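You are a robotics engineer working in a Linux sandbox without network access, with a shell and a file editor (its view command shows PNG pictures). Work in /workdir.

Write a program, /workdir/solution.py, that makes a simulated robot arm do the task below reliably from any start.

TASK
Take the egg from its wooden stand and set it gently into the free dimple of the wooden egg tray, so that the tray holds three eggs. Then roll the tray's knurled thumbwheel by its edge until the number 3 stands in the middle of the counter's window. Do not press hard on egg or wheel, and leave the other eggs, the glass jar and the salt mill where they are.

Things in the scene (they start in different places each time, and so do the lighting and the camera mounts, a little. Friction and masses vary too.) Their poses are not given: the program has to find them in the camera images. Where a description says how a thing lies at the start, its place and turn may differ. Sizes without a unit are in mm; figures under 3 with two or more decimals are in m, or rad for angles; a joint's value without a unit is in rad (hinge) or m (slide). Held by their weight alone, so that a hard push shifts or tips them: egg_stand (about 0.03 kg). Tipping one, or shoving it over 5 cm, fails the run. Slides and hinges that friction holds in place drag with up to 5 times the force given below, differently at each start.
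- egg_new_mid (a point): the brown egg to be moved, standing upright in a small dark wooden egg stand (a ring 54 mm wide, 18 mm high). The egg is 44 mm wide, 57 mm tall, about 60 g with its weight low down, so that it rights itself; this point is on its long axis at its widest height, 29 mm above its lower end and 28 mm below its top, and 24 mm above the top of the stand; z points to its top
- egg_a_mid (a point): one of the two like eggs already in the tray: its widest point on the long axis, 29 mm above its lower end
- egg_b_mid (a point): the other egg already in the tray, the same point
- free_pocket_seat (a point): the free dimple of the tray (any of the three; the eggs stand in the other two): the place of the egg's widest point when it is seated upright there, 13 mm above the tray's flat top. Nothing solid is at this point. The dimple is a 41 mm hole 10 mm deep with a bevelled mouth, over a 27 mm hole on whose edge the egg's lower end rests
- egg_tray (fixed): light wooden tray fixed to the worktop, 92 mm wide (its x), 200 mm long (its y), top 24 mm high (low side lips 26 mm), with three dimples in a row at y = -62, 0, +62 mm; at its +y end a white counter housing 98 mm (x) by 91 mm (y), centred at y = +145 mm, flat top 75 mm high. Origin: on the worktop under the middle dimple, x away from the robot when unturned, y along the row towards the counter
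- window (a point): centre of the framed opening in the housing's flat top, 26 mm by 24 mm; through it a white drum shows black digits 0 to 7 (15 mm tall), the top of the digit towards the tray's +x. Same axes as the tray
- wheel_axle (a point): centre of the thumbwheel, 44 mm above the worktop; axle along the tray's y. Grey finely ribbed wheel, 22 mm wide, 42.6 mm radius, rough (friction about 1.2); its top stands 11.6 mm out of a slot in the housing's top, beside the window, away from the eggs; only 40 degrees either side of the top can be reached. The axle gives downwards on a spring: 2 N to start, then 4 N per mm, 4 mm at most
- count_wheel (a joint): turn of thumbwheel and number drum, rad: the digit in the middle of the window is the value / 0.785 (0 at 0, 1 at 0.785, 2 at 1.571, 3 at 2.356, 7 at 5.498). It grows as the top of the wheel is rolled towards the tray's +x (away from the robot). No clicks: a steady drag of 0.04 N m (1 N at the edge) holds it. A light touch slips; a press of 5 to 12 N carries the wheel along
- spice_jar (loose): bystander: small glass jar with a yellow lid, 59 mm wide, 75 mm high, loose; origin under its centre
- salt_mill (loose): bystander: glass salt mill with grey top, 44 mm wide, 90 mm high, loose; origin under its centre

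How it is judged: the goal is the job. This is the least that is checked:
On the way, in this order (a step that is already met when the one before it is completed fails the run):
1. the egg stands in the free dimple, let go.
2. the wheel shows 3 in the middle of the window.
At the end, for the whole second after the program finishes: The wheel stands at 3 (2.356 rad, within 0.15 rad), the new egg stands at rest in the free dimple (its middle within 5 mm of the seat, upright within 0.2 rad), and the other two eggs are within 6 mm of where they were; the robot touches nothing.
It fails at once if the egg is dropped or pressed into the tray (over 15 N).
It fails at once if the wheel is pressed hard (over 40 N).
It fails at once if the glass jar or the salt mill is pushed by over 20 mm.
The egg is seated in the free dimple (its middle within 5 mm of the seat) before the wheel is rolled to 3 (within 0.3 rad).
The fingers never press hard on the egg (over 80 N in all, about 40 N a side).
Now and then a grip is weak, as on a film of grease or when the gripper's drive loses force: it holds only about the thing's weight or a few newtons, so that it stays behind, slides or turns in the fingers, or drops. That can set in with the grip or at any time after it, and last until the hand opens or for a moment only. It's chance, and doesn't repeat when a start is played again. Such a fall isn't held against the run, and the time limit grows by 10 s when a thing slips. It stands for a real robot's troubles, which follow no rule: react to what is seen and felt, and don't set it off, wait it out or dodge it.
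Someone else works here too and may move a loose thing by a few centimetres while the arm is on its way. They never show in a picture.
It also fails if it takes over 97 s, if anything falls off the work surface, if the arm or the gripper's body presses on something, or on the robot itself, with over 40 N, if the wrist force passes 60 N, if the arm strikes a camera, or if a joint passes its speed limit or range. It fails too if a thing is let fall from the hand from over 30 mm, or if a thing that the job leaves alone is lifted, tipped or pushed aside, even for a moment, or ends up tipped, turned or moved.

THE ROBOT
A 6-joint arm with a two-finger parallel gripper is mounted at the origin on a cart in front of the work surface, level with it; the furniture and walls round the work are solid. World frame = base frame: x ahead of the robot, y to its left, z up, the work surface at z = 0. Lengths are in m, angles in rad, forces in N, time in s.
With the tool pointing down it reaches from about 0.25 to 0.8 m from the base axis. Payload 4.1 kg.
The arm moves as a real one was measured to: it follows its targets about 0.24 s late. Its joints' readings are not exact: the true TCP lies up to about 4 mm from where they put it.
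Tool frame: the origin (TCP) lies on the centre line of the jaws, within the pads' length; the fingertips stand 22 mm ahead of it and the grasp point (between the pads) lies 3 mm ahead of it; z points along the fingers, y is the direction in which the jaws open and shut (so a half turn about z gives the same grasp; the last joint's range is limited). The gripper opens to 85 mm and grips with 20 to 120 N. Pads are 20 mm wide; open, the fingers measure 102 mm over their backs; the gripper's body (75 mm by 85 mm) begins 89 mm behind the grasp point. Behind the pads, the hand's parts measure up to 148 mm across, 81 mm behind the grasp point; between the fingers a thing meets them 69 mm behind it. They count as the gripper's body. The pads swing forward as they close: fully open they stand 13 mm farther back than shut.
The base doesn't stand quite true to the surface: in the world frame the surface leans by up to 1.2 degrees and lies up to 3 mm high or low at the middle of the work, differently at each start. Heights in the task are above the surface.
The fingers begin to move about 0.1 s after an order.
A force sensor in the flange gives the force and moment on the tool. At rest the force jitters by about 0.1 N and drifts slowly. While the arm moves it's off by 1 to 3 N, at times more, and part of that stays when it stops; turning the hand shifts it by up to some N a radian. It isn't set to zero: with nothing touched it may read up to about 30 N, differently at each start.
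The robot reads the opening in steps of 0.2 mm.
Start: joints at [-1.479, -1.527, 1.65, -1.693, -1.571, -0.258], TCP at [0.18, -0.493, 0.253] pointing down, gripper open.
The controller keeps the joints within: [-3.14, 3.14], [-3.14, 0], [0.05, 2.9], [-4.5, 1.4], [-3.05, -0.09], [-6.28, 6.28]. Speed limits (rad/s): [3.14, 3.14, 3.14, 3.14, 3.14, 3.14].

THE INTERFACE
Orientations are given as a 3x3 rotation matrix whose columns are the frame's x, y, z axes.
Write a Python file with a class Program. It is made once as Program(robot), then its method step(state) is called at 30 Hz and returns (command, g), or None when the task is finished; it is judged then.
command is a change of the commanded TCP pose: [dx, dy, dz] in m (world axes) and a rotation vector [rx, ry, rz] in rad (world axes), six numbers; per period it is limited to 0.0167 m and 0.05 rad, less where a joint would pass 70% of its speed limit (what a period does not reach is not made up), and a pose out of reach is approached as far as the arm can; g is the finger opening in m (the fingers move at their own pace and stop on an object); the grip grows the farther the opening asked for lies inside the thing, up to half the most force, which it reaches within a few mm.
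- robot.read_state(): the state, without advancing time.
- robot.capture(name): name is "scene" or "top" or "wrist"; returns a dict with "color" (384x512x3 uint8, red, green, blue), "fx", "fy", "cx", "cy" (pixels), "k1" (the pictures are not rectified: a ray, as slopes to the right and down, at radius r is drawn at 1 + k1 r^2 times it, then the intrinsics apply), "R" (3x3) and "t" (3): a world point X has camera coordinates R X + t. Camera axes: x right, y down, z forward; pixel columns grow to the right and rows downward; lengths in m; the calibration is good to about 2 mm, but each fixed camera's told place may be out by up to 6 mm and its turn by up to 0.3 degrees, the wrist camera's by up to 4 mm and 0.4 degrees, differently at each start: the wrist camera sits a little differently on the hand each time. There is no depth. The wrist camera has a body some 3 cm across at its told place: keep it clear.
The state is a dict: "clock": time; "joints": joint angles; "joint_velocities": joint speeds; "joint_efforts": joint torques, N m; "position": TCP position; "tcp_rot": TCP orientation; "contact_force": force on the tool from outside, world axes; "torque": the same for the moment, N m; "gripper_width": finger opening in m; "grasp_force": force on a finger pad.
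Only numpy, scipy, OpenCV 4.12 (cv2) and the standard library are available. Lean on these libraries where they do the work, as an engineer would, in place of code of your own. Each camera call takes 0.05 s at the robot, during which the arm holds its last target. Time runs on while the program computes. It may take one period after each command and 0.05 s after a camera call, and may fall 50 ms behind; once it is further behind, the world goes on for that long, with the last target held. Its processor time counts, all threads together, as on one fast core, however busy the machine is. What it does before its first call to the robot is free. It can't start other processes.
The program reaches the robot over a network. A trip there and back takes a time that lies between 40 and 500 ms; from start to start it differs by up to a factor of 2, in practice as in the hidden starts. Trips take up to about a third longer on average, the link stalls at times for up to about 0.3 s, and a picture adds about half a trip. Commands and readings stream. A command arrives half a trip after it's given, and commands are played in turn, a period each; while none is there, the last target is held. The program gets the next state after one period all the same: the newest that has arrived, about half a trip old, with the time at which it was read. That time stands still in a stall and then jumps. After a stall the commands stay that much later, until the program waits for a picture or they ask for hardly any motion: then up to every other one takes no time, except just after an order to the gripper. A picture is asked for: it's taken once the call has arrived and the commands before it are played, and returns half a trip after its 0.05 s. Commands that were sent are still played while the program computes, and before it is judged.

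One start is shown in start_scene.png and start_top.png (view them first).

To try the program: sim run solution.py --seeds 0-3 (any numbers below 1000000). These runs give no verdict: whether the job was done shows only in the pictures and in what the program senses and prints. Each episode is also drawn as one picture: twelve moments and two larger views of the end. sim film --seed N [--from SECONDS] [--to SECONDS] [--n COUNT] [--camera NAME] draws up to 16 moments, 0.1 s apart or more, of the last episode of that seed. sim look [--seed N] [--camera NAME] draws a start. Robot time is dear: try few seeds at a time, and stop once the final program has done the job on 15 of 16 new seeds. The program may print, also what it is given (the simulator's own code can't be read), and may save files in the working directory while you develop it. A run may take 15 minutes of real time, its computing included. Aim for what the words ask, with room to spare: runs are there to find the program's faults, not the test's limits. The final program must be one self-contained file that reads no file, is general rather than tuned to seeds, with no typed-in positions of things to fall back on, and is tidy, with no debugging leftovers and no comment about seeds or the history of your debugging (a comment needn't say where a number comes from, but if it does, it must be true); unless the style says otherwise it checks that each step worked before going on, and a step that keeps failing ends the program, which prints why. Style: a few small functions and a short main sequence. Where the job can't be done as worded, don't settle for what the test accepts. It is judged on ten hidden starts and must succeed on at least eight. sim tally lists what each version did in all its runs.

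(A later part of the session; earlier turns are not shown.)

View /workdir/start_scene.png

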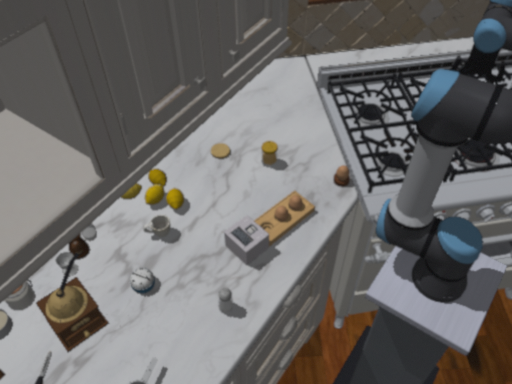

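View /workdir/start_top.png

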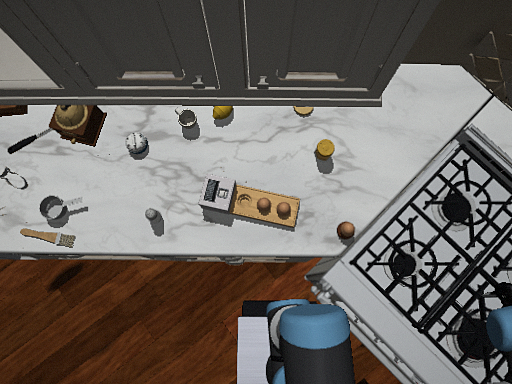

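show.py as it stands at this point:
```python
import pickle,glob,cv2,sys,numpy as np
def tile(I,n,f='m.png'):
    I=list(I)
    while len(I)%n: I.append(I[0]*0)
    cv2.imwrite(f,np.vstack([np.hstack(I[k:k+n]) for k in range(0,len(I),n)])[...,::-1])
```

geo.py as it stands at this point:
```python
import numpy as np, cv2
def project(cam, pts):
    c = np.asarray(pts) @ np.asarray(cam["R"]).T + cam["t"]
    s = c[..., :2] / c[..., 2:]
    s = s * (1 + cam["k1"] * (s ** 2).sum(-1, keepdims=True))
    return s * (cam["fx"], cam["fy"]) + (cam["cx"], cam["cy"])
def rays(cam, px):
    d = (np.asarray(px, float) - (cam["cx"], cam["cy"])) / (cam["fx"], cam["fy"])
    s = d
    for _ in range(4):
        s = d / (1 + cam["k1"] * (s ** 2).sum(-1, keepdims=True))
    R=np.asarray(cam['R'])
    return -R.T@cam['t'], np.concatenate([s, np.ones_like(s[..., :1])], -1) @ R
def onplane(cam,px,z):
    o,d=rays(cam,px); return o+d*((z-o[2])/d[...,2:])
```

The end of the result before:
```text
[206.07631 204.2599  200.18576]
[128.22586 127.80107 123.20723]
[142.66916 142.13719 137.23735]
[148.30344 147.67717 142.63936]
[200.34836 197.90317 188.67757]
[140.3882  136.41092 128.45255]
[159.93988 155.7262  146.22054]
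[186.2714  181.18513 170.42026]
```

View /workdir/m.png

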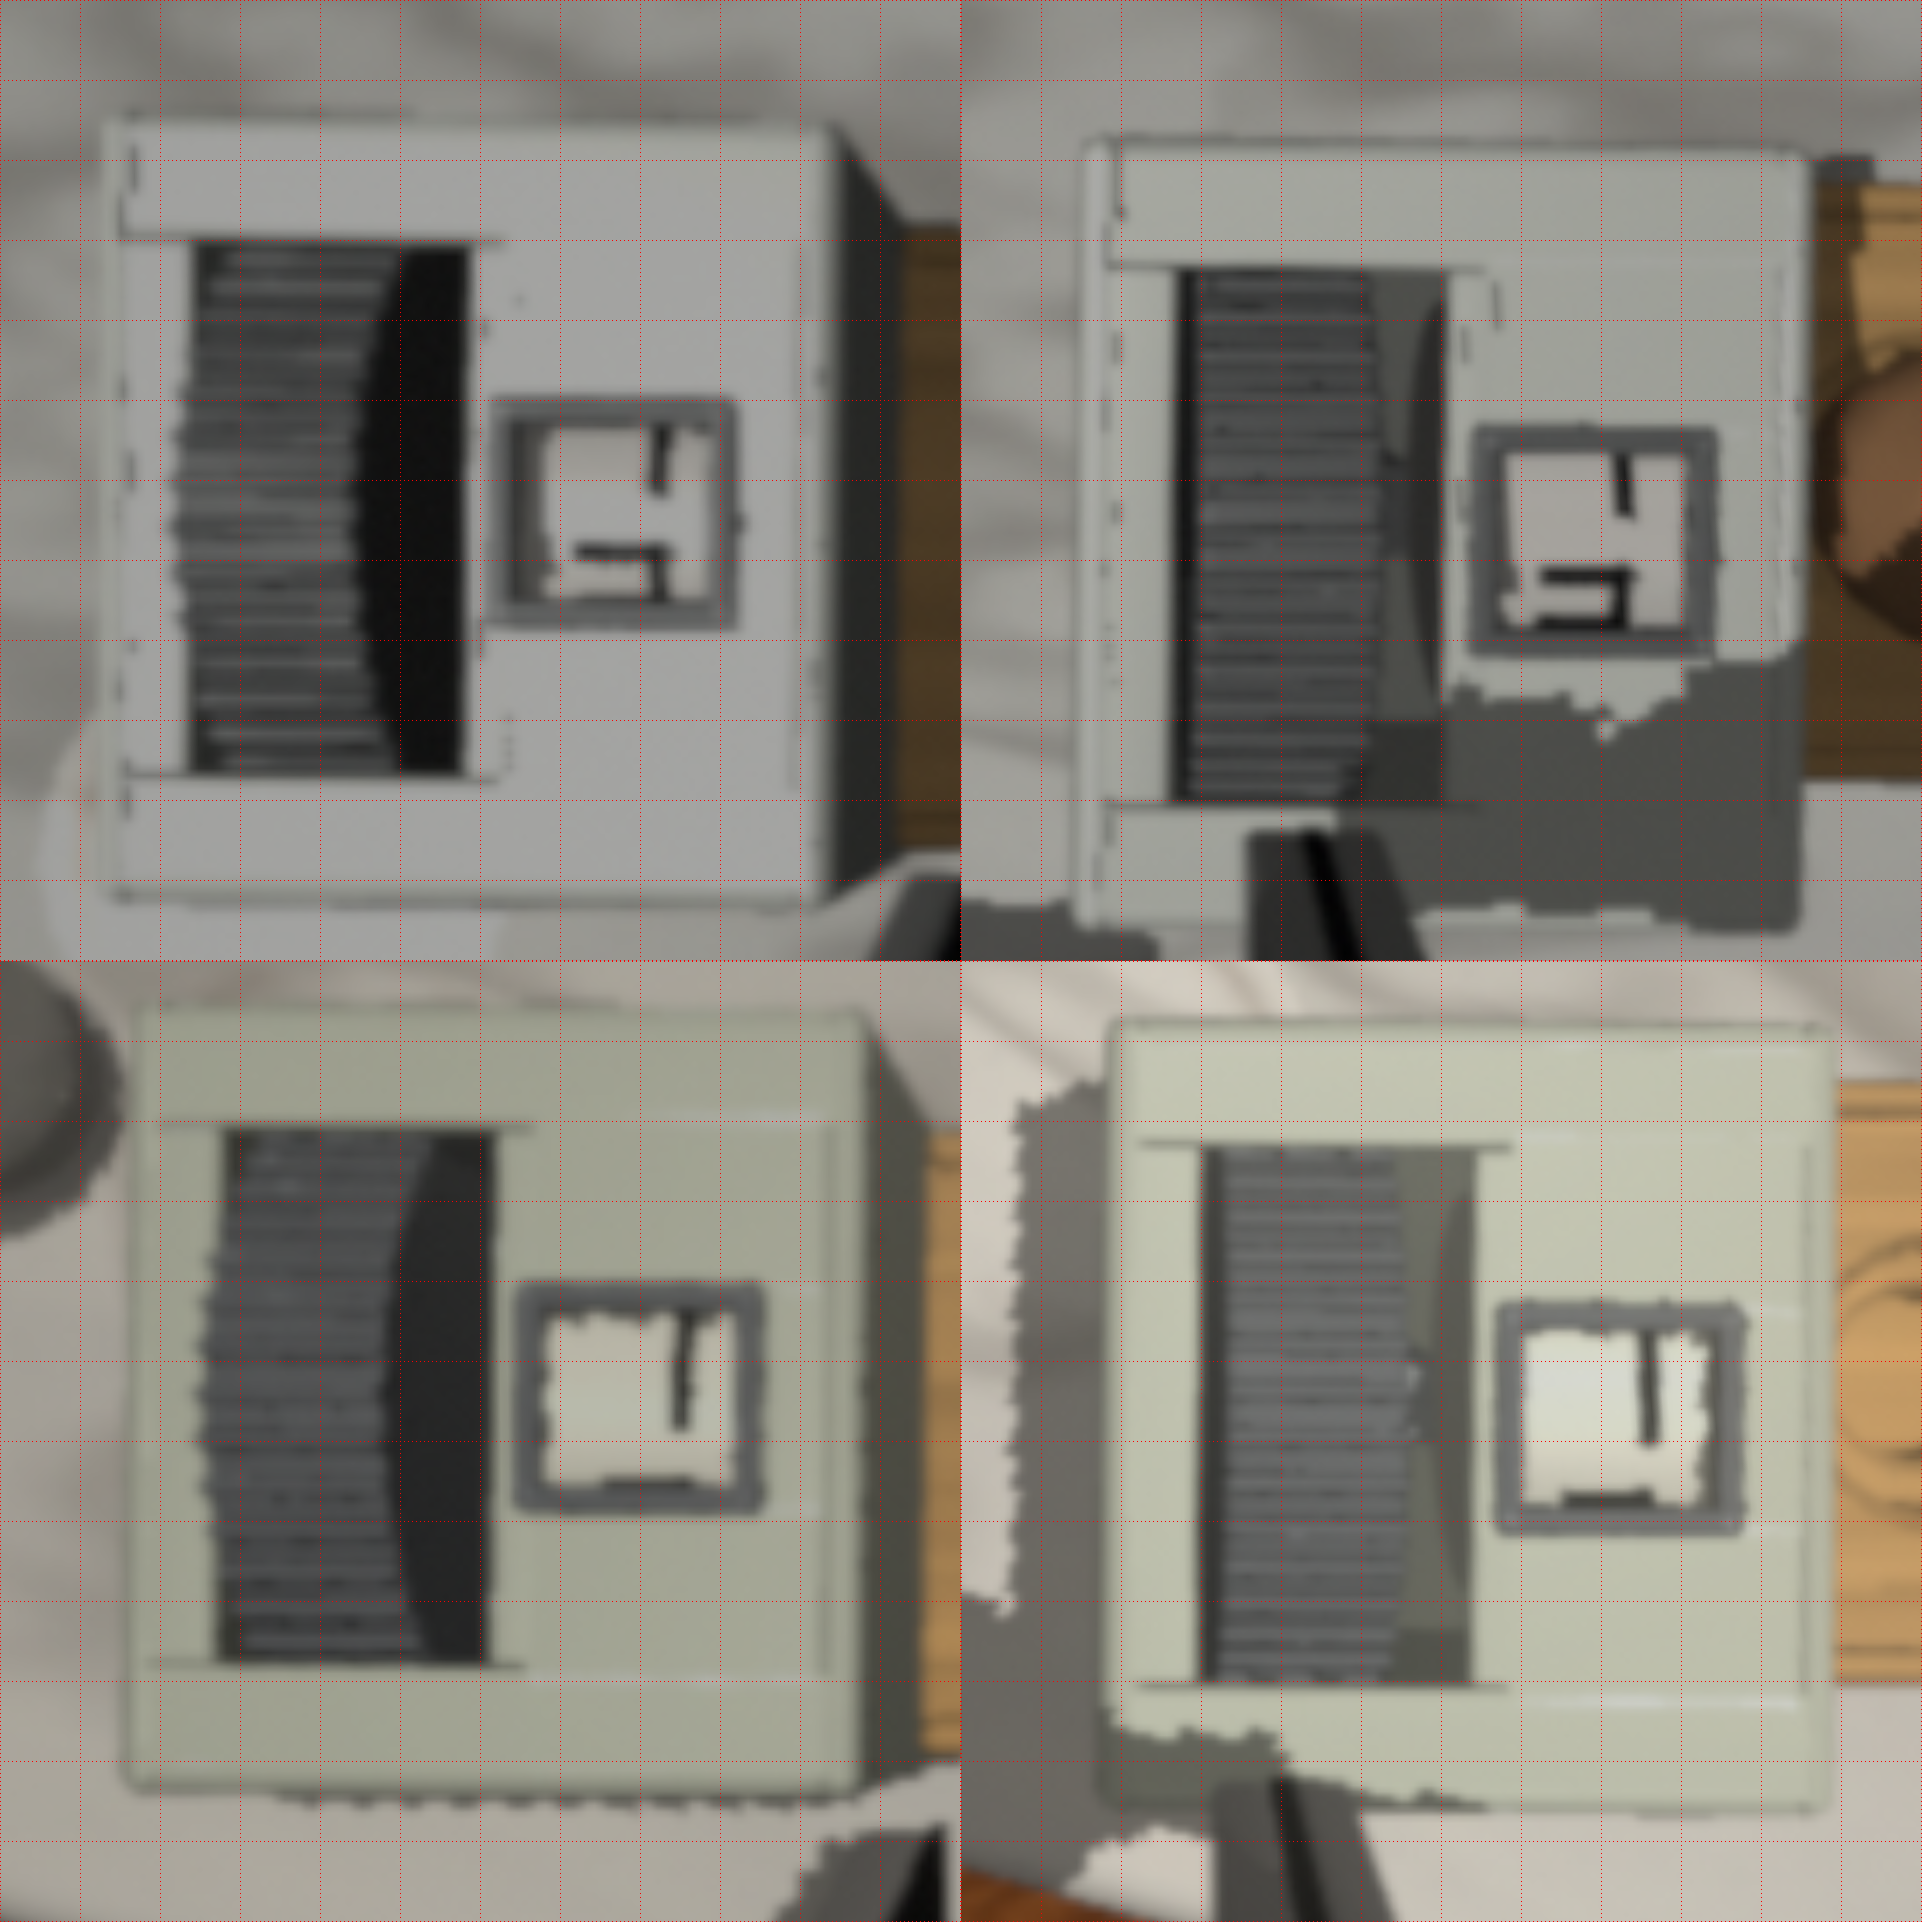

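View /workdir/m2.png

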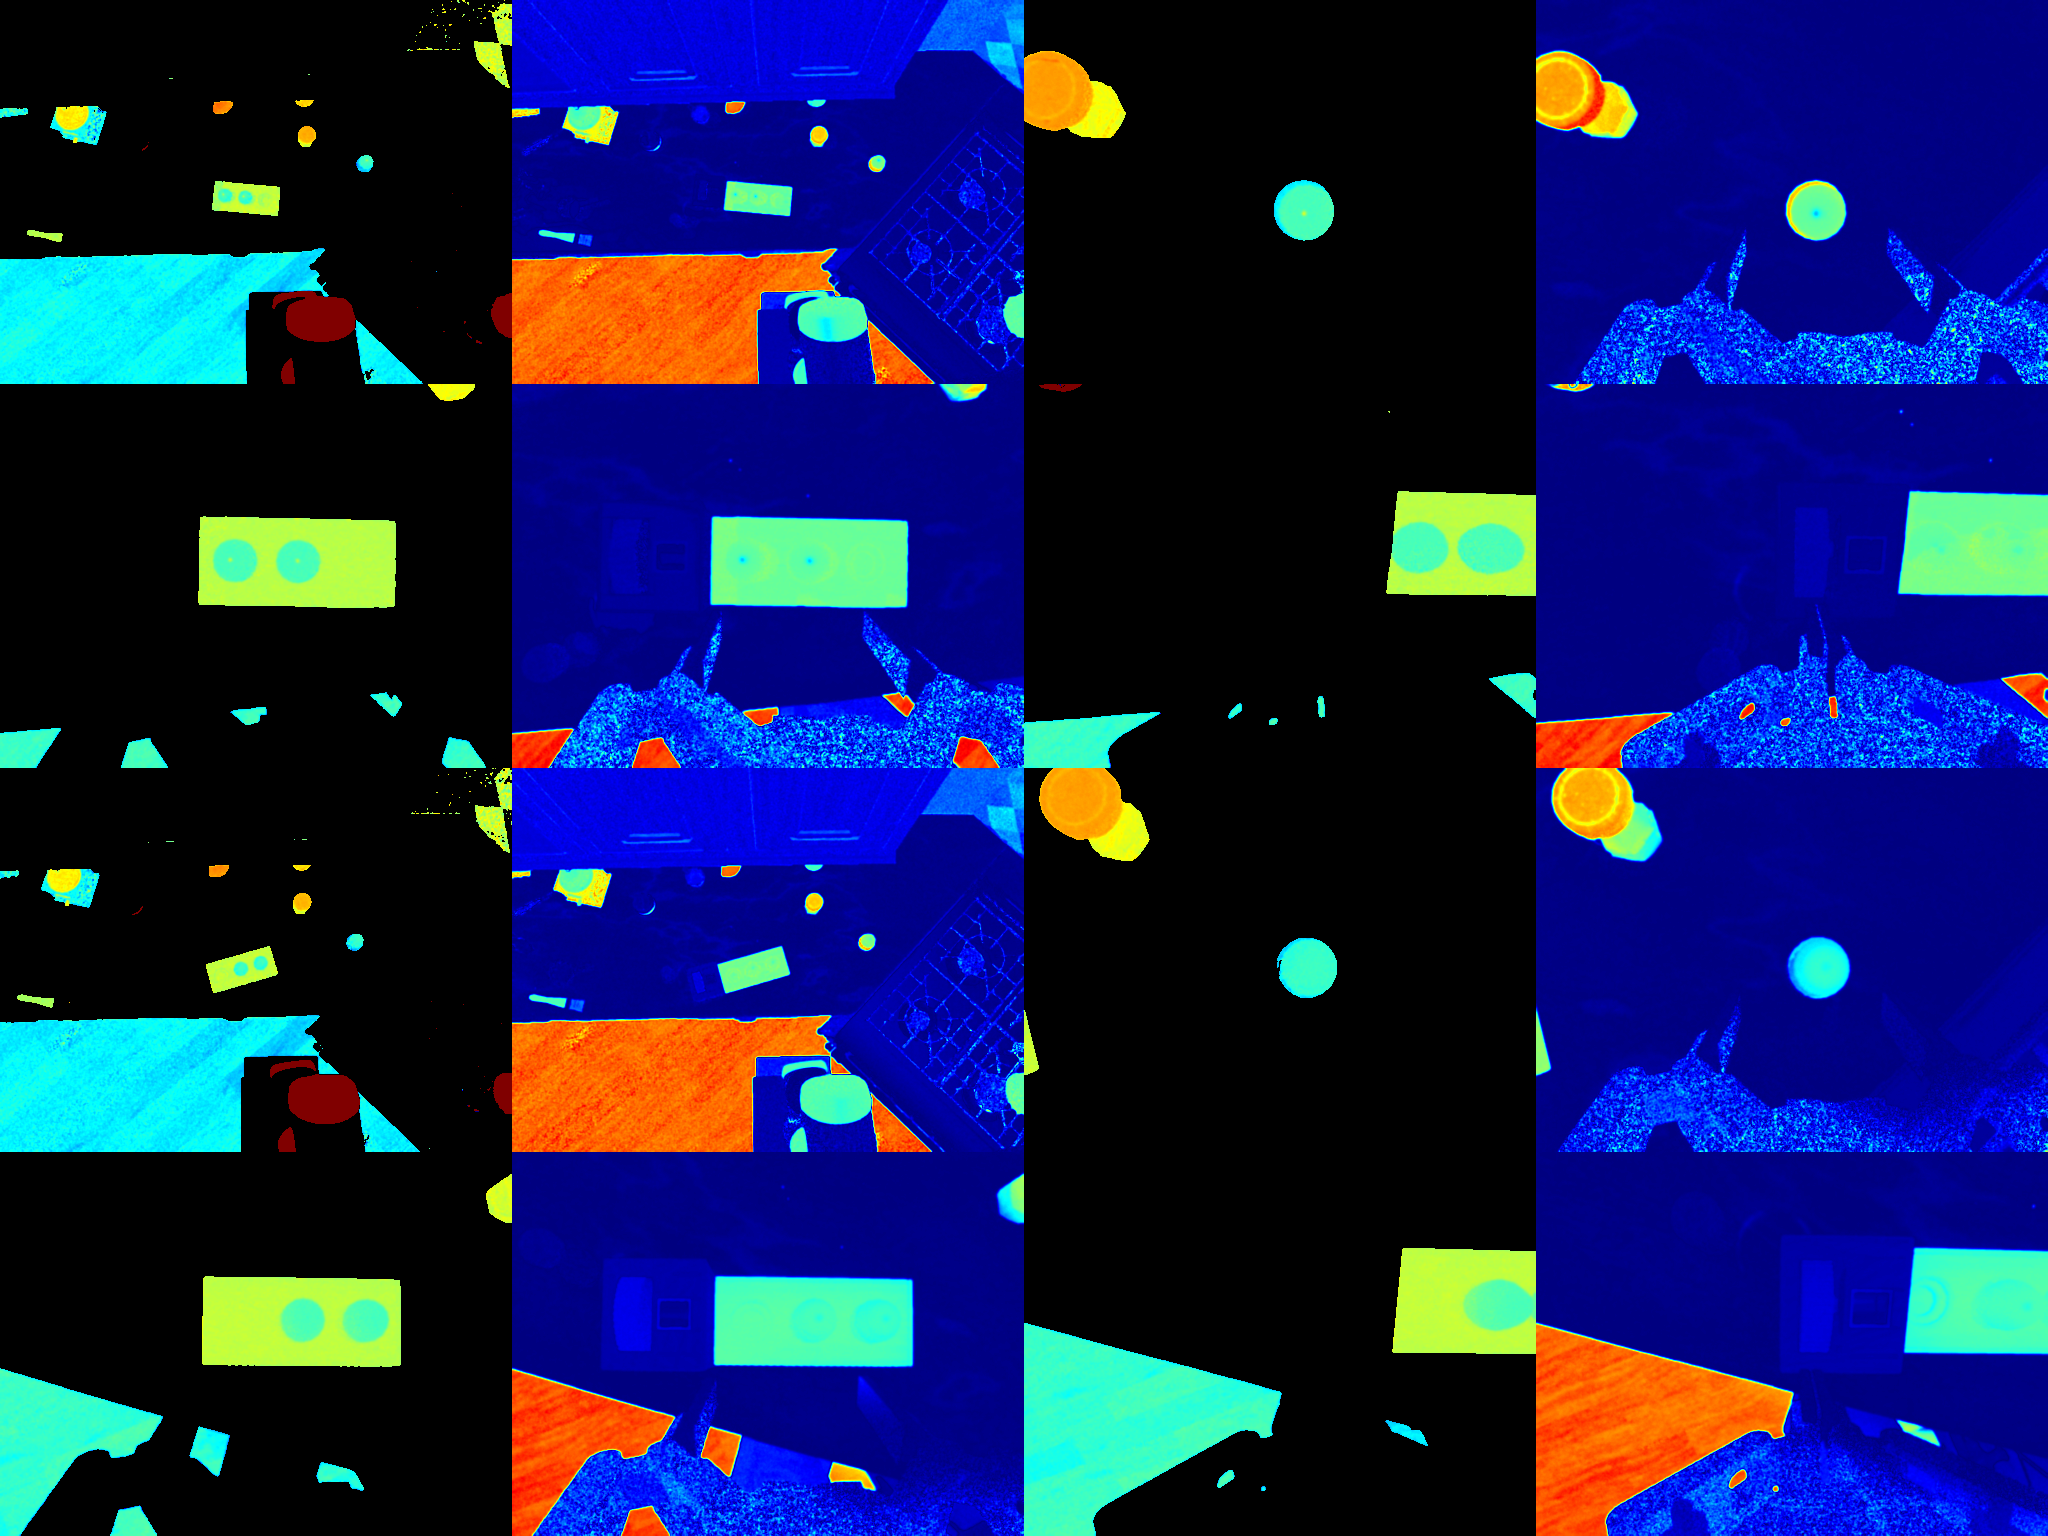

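```bash
cd /workdir; cat > a2.py <<'E'
from show import *
from geo import *
from scipy.optimize import least_squares
exec(open('coarse.py').read())
np.set_printoptions(precision=2,suppress=True,linewidth=200)
def chans(cam):
    f=cv2.GaussianBlur(cam['color'].astype(np.float32),(0,0),.6)
    g=f[::4,::4].reshape(-1,3); f/=np.median(g[(g.min(1)>.7*g.max(1))&(g.min(1)>50)],0)
    return {'dark':-f.mean(2),'wood':f[...,0]-f[...,2]}
def seg(a,b,n=12):
    a,b=np.array(a)/1e3,np.array(b)/1e3; p=np.linspace(a,b,n+4)[2:-2]
    return np.stack([p,p+(b-a)*.01],1)
def poly(c,n=12): return np.concatenate([seg(a,b,n) for a,b in zip(c,c[1:])])
def snap(img,px,reach):
    t=px[:,1]-px[:,0]; n=np.c_[t[:,1],-t[:,0]]/np.linalg.norm(t,axis=1)[:,None]
    s=np.arange(-reach-1,reach+1.01,.25)
    q=px[:,:1]+s[None,:,None]*n[:,None]
    v=cv2.remap(img,q.astype(np.float32),None,cv2.INTER_CUBIC,borderMode=cv2.BORDER_REPLICATE)
    g=v[:,8:]-v[:,:-8]; k=g.argmax(1); i=np.arange(len(k))
    q=q[i,k+4]
    return q,n,(g.max(1)>.04)&(q>3).all(1)&(q<(508,380)).all(1)
# counter-clockwise from above: inside on the left
WOOD=poly([(-46,100,26),(-46,-100,26),(46,-100,26),(46,100,26)],25)
DARK=np.concatenate([poly([(-33.6,178.7,75),(-33.6,144.5,75),(33.6,144.5,75),(33.6,178.7,75)]),poly([(-14.5,141.6,76),(-14.5,110.5,76),(14.5,110.5,76),(14.5,141.6,76),(-14.5,141.6,76)])])
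def adj(cam,Rt,d,w=np.zeros(3),fs=0):
    R=np.array(cam['R']);o=-R.T@cam['t']+Rt@d; R=Rot.from_rotvec(w).as_matrix()@R
    return dict(cam,R=R,t=-R@o,fx=cam['fx']*(1+fs),fy=cam['fy']*(1+fs))
def fit(model,imgs,x,prior):
    x0=x.copy()
    for reach in(10,6,3,2):
        S=[snap(i,p,reach) for i,p in zip(imgs,model(x))]
        res=lambda x:np.concatenate([((p[:,0]-q)*n).sum(1)[ok] for p,(q,n,ok) in zip(model(x),S)]+[(x-x0)/prior])
        r=least_squares(res,x,loss='cauchy',f_scale=reach/5,x_scale=1e-3);x=r.x
    print('  res',np.median(abs(r.fun)),len(r.fun))
    return x,S
if __name__=='__main__':
 I=[]
 for f in sorted(glob.glob('d/p1*')):
  P={p[0]:p for p in pickle.load(open(f,'rb'))[1]}
  (c,yaw),e=coarse(P['top'][1])
  for names,pr in((['tray0','tray90','wheel0b','wheel-90','wheel0'],[.01]*3+[.005]*3+[.02]),(['tray0','tray90','wheel0b','wheel-90'],[.01]*3+[.005]*3+[1e-7]),(['tray0'],[1e-7]*7),(['tray90'],[1e-7]*7)):
    V=[P[n] for n in names]; pr=np.array(pr); on=pr>1e-6
    def model(x):
        T=Rot.from_euler('ZYX',x[3:6]).as_matrix(); y=x[6:]*on
        return [project(adj(v[1],v[3],y[:3],y[3:6],y[6]),E@T.T+x[:3]) for v in V for E in(WOOD,DARK)]
    imgs=[chans(v[1])[k] for v in V for k in('wood','dark')]
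    x,S=fit(model,imgs,np.r_[c,0,yaw,np.zeros(9)],np.r_[[1,1,1,1,.02,.02],pr])
    print(len(names),x*1e3)
    if len(names)==5:
      for k,v in enumerate(V[:4]):
        im=v[1]['color'].copy()
        for p in np.concatenate(model(x)[2*k:2*k+2])[:,0]: cv2.circle(im,tuple(np.round(p).astype(int)),0,(255,0,0))
        I.append(im)
    if len(names)>1:
      v=P['egg2'];cam=adj(v[1],v[3],x[6:9],x[9:12],x[12])
      print(project(cam,np.array([[10,-42.5,9],[-10,-42.5,9],[10,42.5,9],[-10,42.5,9]])/1e3@v[3].T+v[2]).ravel())
 tile(I,4)
E
python3 a2.py
```

View /workdir/m.png

```text
  res 0.2625481309452868 657
5 [ 493.61  153.17    3.42 -105.13  -26.86  -16.43    2.88   -4.43   -4.47   -8.07  -11.15   23.68   22.95]
[212.52 222.65 212.65 252.88 350.88 225.85 347.61 255.8 ]
  res 0.22942018946066284 548
4 [ 493.44  152.92    5.01 -103.45  -23.01  -22.15    0.58   -4.07   -0.46  -12.51  -10.27   25.23    0.  ]
[212.22 221.84 212.32 252.15 350.76 225.28 347.43 255.3 ]
  res 0.14479553496704056 172
1 [ 485.33  152.85    3.72 -137.35    2.1   -12.68    0.      0.      0.      0.      0.      0.      0.  ]
  res 0.17647817323297577 160
1 [ 493.68  148.08    4.93 -128.61  -16.06  -26.09    0.      0.      0.      0.      0.      0.      0.  ]
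  res 0.21770885085491787 664
5 [473.69 156.87   0.89 273.47   4.28   0.25   2.23  -0.85   1.13  -1.33 -12.06  14.88  -0.01]
[206.46 222.15 207.07 252.47 345.77 224.14 342.75 254.19]
  res 0.2357677955223782 548
4 [475.33 154.48   8.1  276.51  -3.   -37.98  -0.54  -0.7   -0.89 -13.38 -11.88  16.79   0.  ]
[206.52 220.37 207.01 250.72 345.03 222.64 342.1  252.73]
  res 0.06888937698768385 172
1 [468.26 155.51   6.29 250.6   18.75 -25.98   0.     0.     0.     0.     0.     0.     0.  ]
  res 0.16425360551755552 165
1 [473.33 149.88   7.63 259.87   4.48 -40.27   0.     0.     0.     0.     0.     0.     0.  ]
```

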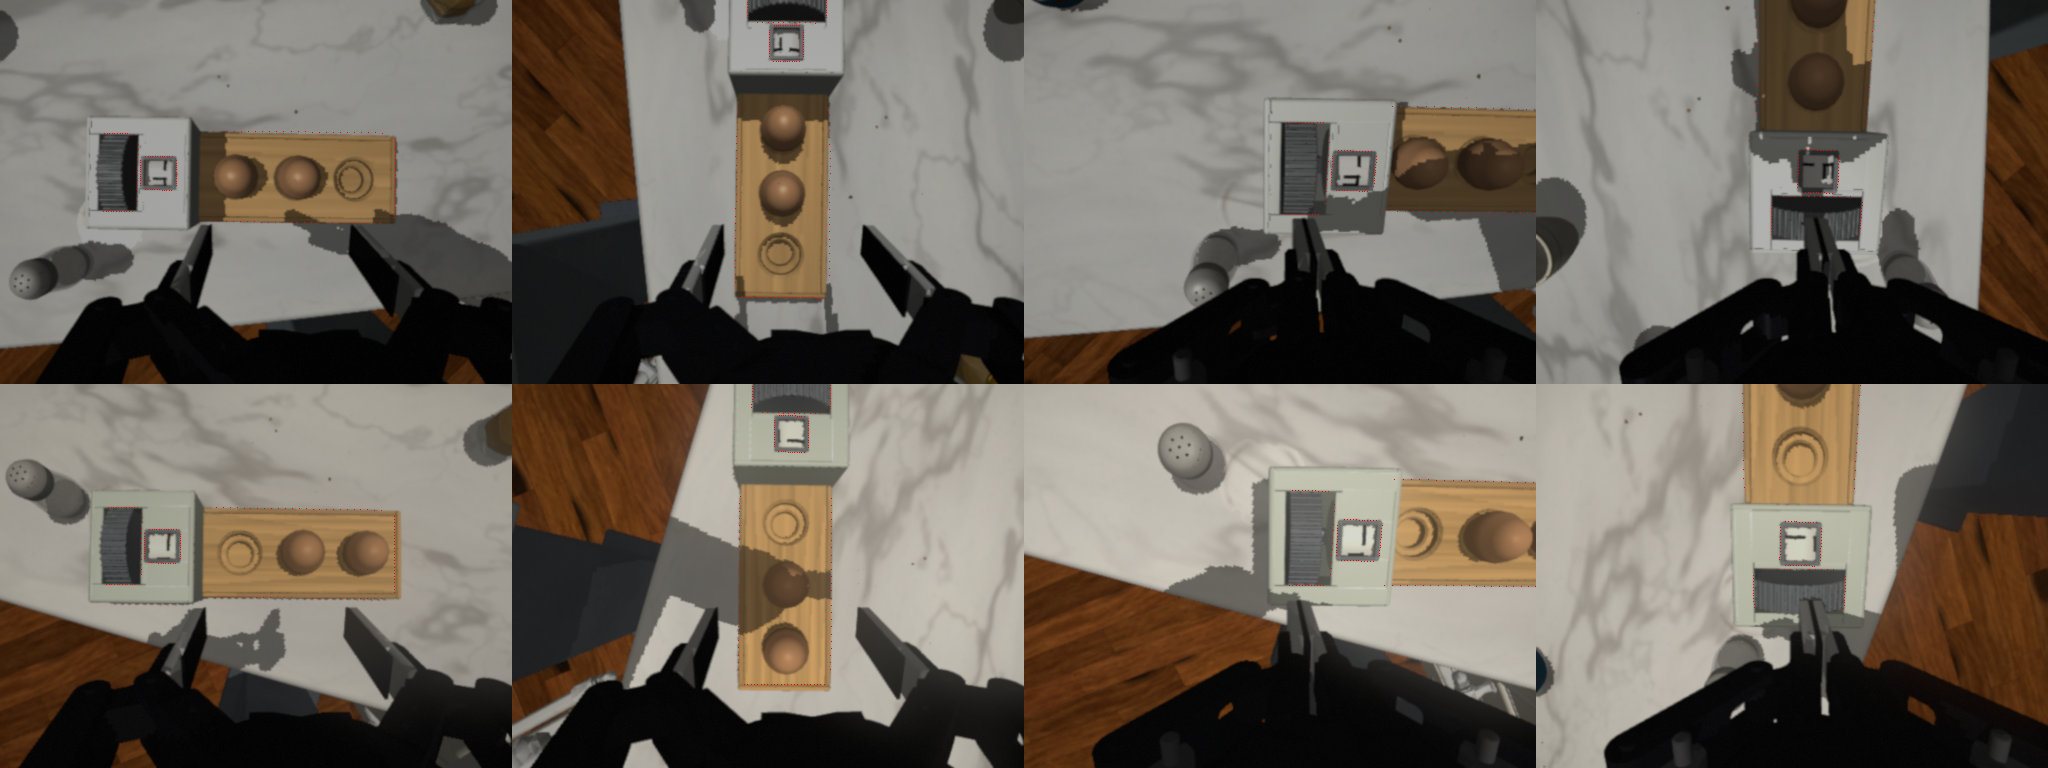

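```bash
cd /workdir; cat > a3.py <<'E'
from a2 import *
def geom(g):
    e,w,s,sy,fx,f0,f1=np.array([-104,46,33.6,144.5,14.5,110.5,141.6])+g*1e3
    return poly([(-w,100,26),(-w,e,26),(w,e,26),(w,100,26)],25),np.concatenate([poly([(-s,178.7,75),(-s,sy,75),(s,sy,75),(s,178.7,75)]),poly([(-fx,f1,76),(-fx,f0,76),(fx,f0,76),(fx,f1,76),(-fx,f1,76)])])
def eggline(cam,c):
    o=-cam['R'].T@cam['t']; S=np.array([.022,.022,.0285]); d=(o-c)/S; L=np.linalg.norm(d); d/=L
    a=np.cross(d,[1,0,0]);a/=np.linalg.norm(a);b=np.cross(d,a)
    t=np.linspace(0,2*np.pi,30,endpoint=False)[:,None,None]+np.array([0,.01])[:,None]
    return c+S*(d/L+np.sqrt(1-1/L**2)*(np.cos(t)*a+np.sin(t)*b))
def red(cam):
    f=cv2.GaussianBlur(cam['color'].astype(np.float32),(0,0),.6)
    return 2*(f[...,0]-f[...,1])/np.maximum(f[...,0]-f[...,2],20)
I=[]
for f,eggs in zip(sorted(glob.glob('d/p1*')),((.062,0),(0,-.062))):
  P={p[0]:p for p in pickle.load(open(f,'rb'))[1]}
  (c,yaw),e=coarse(P['top'][1])
  for names,pr in((['tray0','tray90','wheel0b','wheel-90','wheel0'],[.01]*3+[.01]*3+[.02]),(['tray0','tray90','wheel0b','wheel-90','wheel0'],[.01]*3+[.005]*3+[1e-7]),(['tray0'],[1e-7]*7)):
    V=[P[n] for n in names]; pr=np.array(pr); on=pr>1e-6
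    def model(x):
        T=Rot.from_euler('ZYX',x[3:6]).as_matrix(); y=x[6:13]*on; out=[]
        for v in V:
            cam=adj(v[1],v[3],y[:3],y[3:6],y[6])
            out+=[project(cam,E@T.T+x[:3]) for E in geom(x[13:])]+[project(cam,np.concatenate([eggline(cam,T@[0,e,.037]+x[:3]) for e in eggs]))]
        return out
    imgs=[k for v in V for k in(chans(v[1])['wood'],chans(v[1])['dark'],red(v[1]))]
    x=np.r_[c,0,yaw,np.zeros(16)]
    x,S=fit(model,imgs,x,np.r_[[1,1,1,1,.02,.02],pr,[1e-5]*7])
    x,S=fit(model,imgs,x,np.r_[[1,1,1,1,.02,.02],pr,[.003]*7])
    print(len(names),x*1e3)
    if len(names)==1:
      T=Rot.from_euler('ZYX',x[3:6]).as_matrix()
      im,_=plan_view(V[0][1],x[:3]+T@[0,0,.022],T,(.055,.12),.000125)
      im=im.copy(); im[40::80,::4]=(255,0,0); im[::4,::80]=(255,0,0); I.append(im)
tile(I,1)
E
python3 a3.py
```

View /workdir/m.png

```text
  res 0.2608447729002876 949
  res 0.24018706539247262 949
5 [ 492.21  155.25   -2.45 -109.94  -13.     25.56    3.85   -3.     -3.02   -2.75   -5.5    23.16   20.81   -0.62   -0.56   -0.26    1.27   -0.03    1.49    1.09]
  res 0.2605582805348178 950
  res 0.23779111809188266 949
5 [ 492.26  155.31   -2.42 -109.22  -12.82   23.23    2.82   -2.81    2.23   -1.77   -5.04   23.69   -0.     -1.17   -0.45   -0.29    1.08   -0.05    1.34    0.88]
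  res 0.26865345178121647 239
  res 0.03357899273854244 239
1 [ 487.04  154.05   -2.89 -132.74   -6.07    8.33    0.      0.      0.      0.     -0.     -0.     -0.     -1.01   -0.14    0.3     1.88    0.3     1.25    1.38]
  res 0.24888371715718138 859
  res 0.23928971234038582 859
5 [473.94 155.43  -0.83 274.16   6.36  13.86   1.95   0.31   1.64  -1.81  -7.64  16.12  -0.4   -1.29  -0.2   -0.2    2.07   0.01   2.65   2.51]
  res 0.2502468868312405 858
  res 0.2356323956764108 859
5 [473.93 155.44  -0.94 274.21   6.41  14.16   1.97   0.38   1.66  -1.71  -7.38  16.18   0.    -1.28  -0.21  -0.21   2.1    0.     2.66   2.51]
  res 0.20627461010994283 239
  res 0.0655212963475133 239
1 [470.25 155.81  -4.45 256.61  13.19  -2.37  -0.    -0.     0.     0.     0.     0.     0.    -1.56   0.48   0.86   4.8    0.42   3.89   4.56]
```

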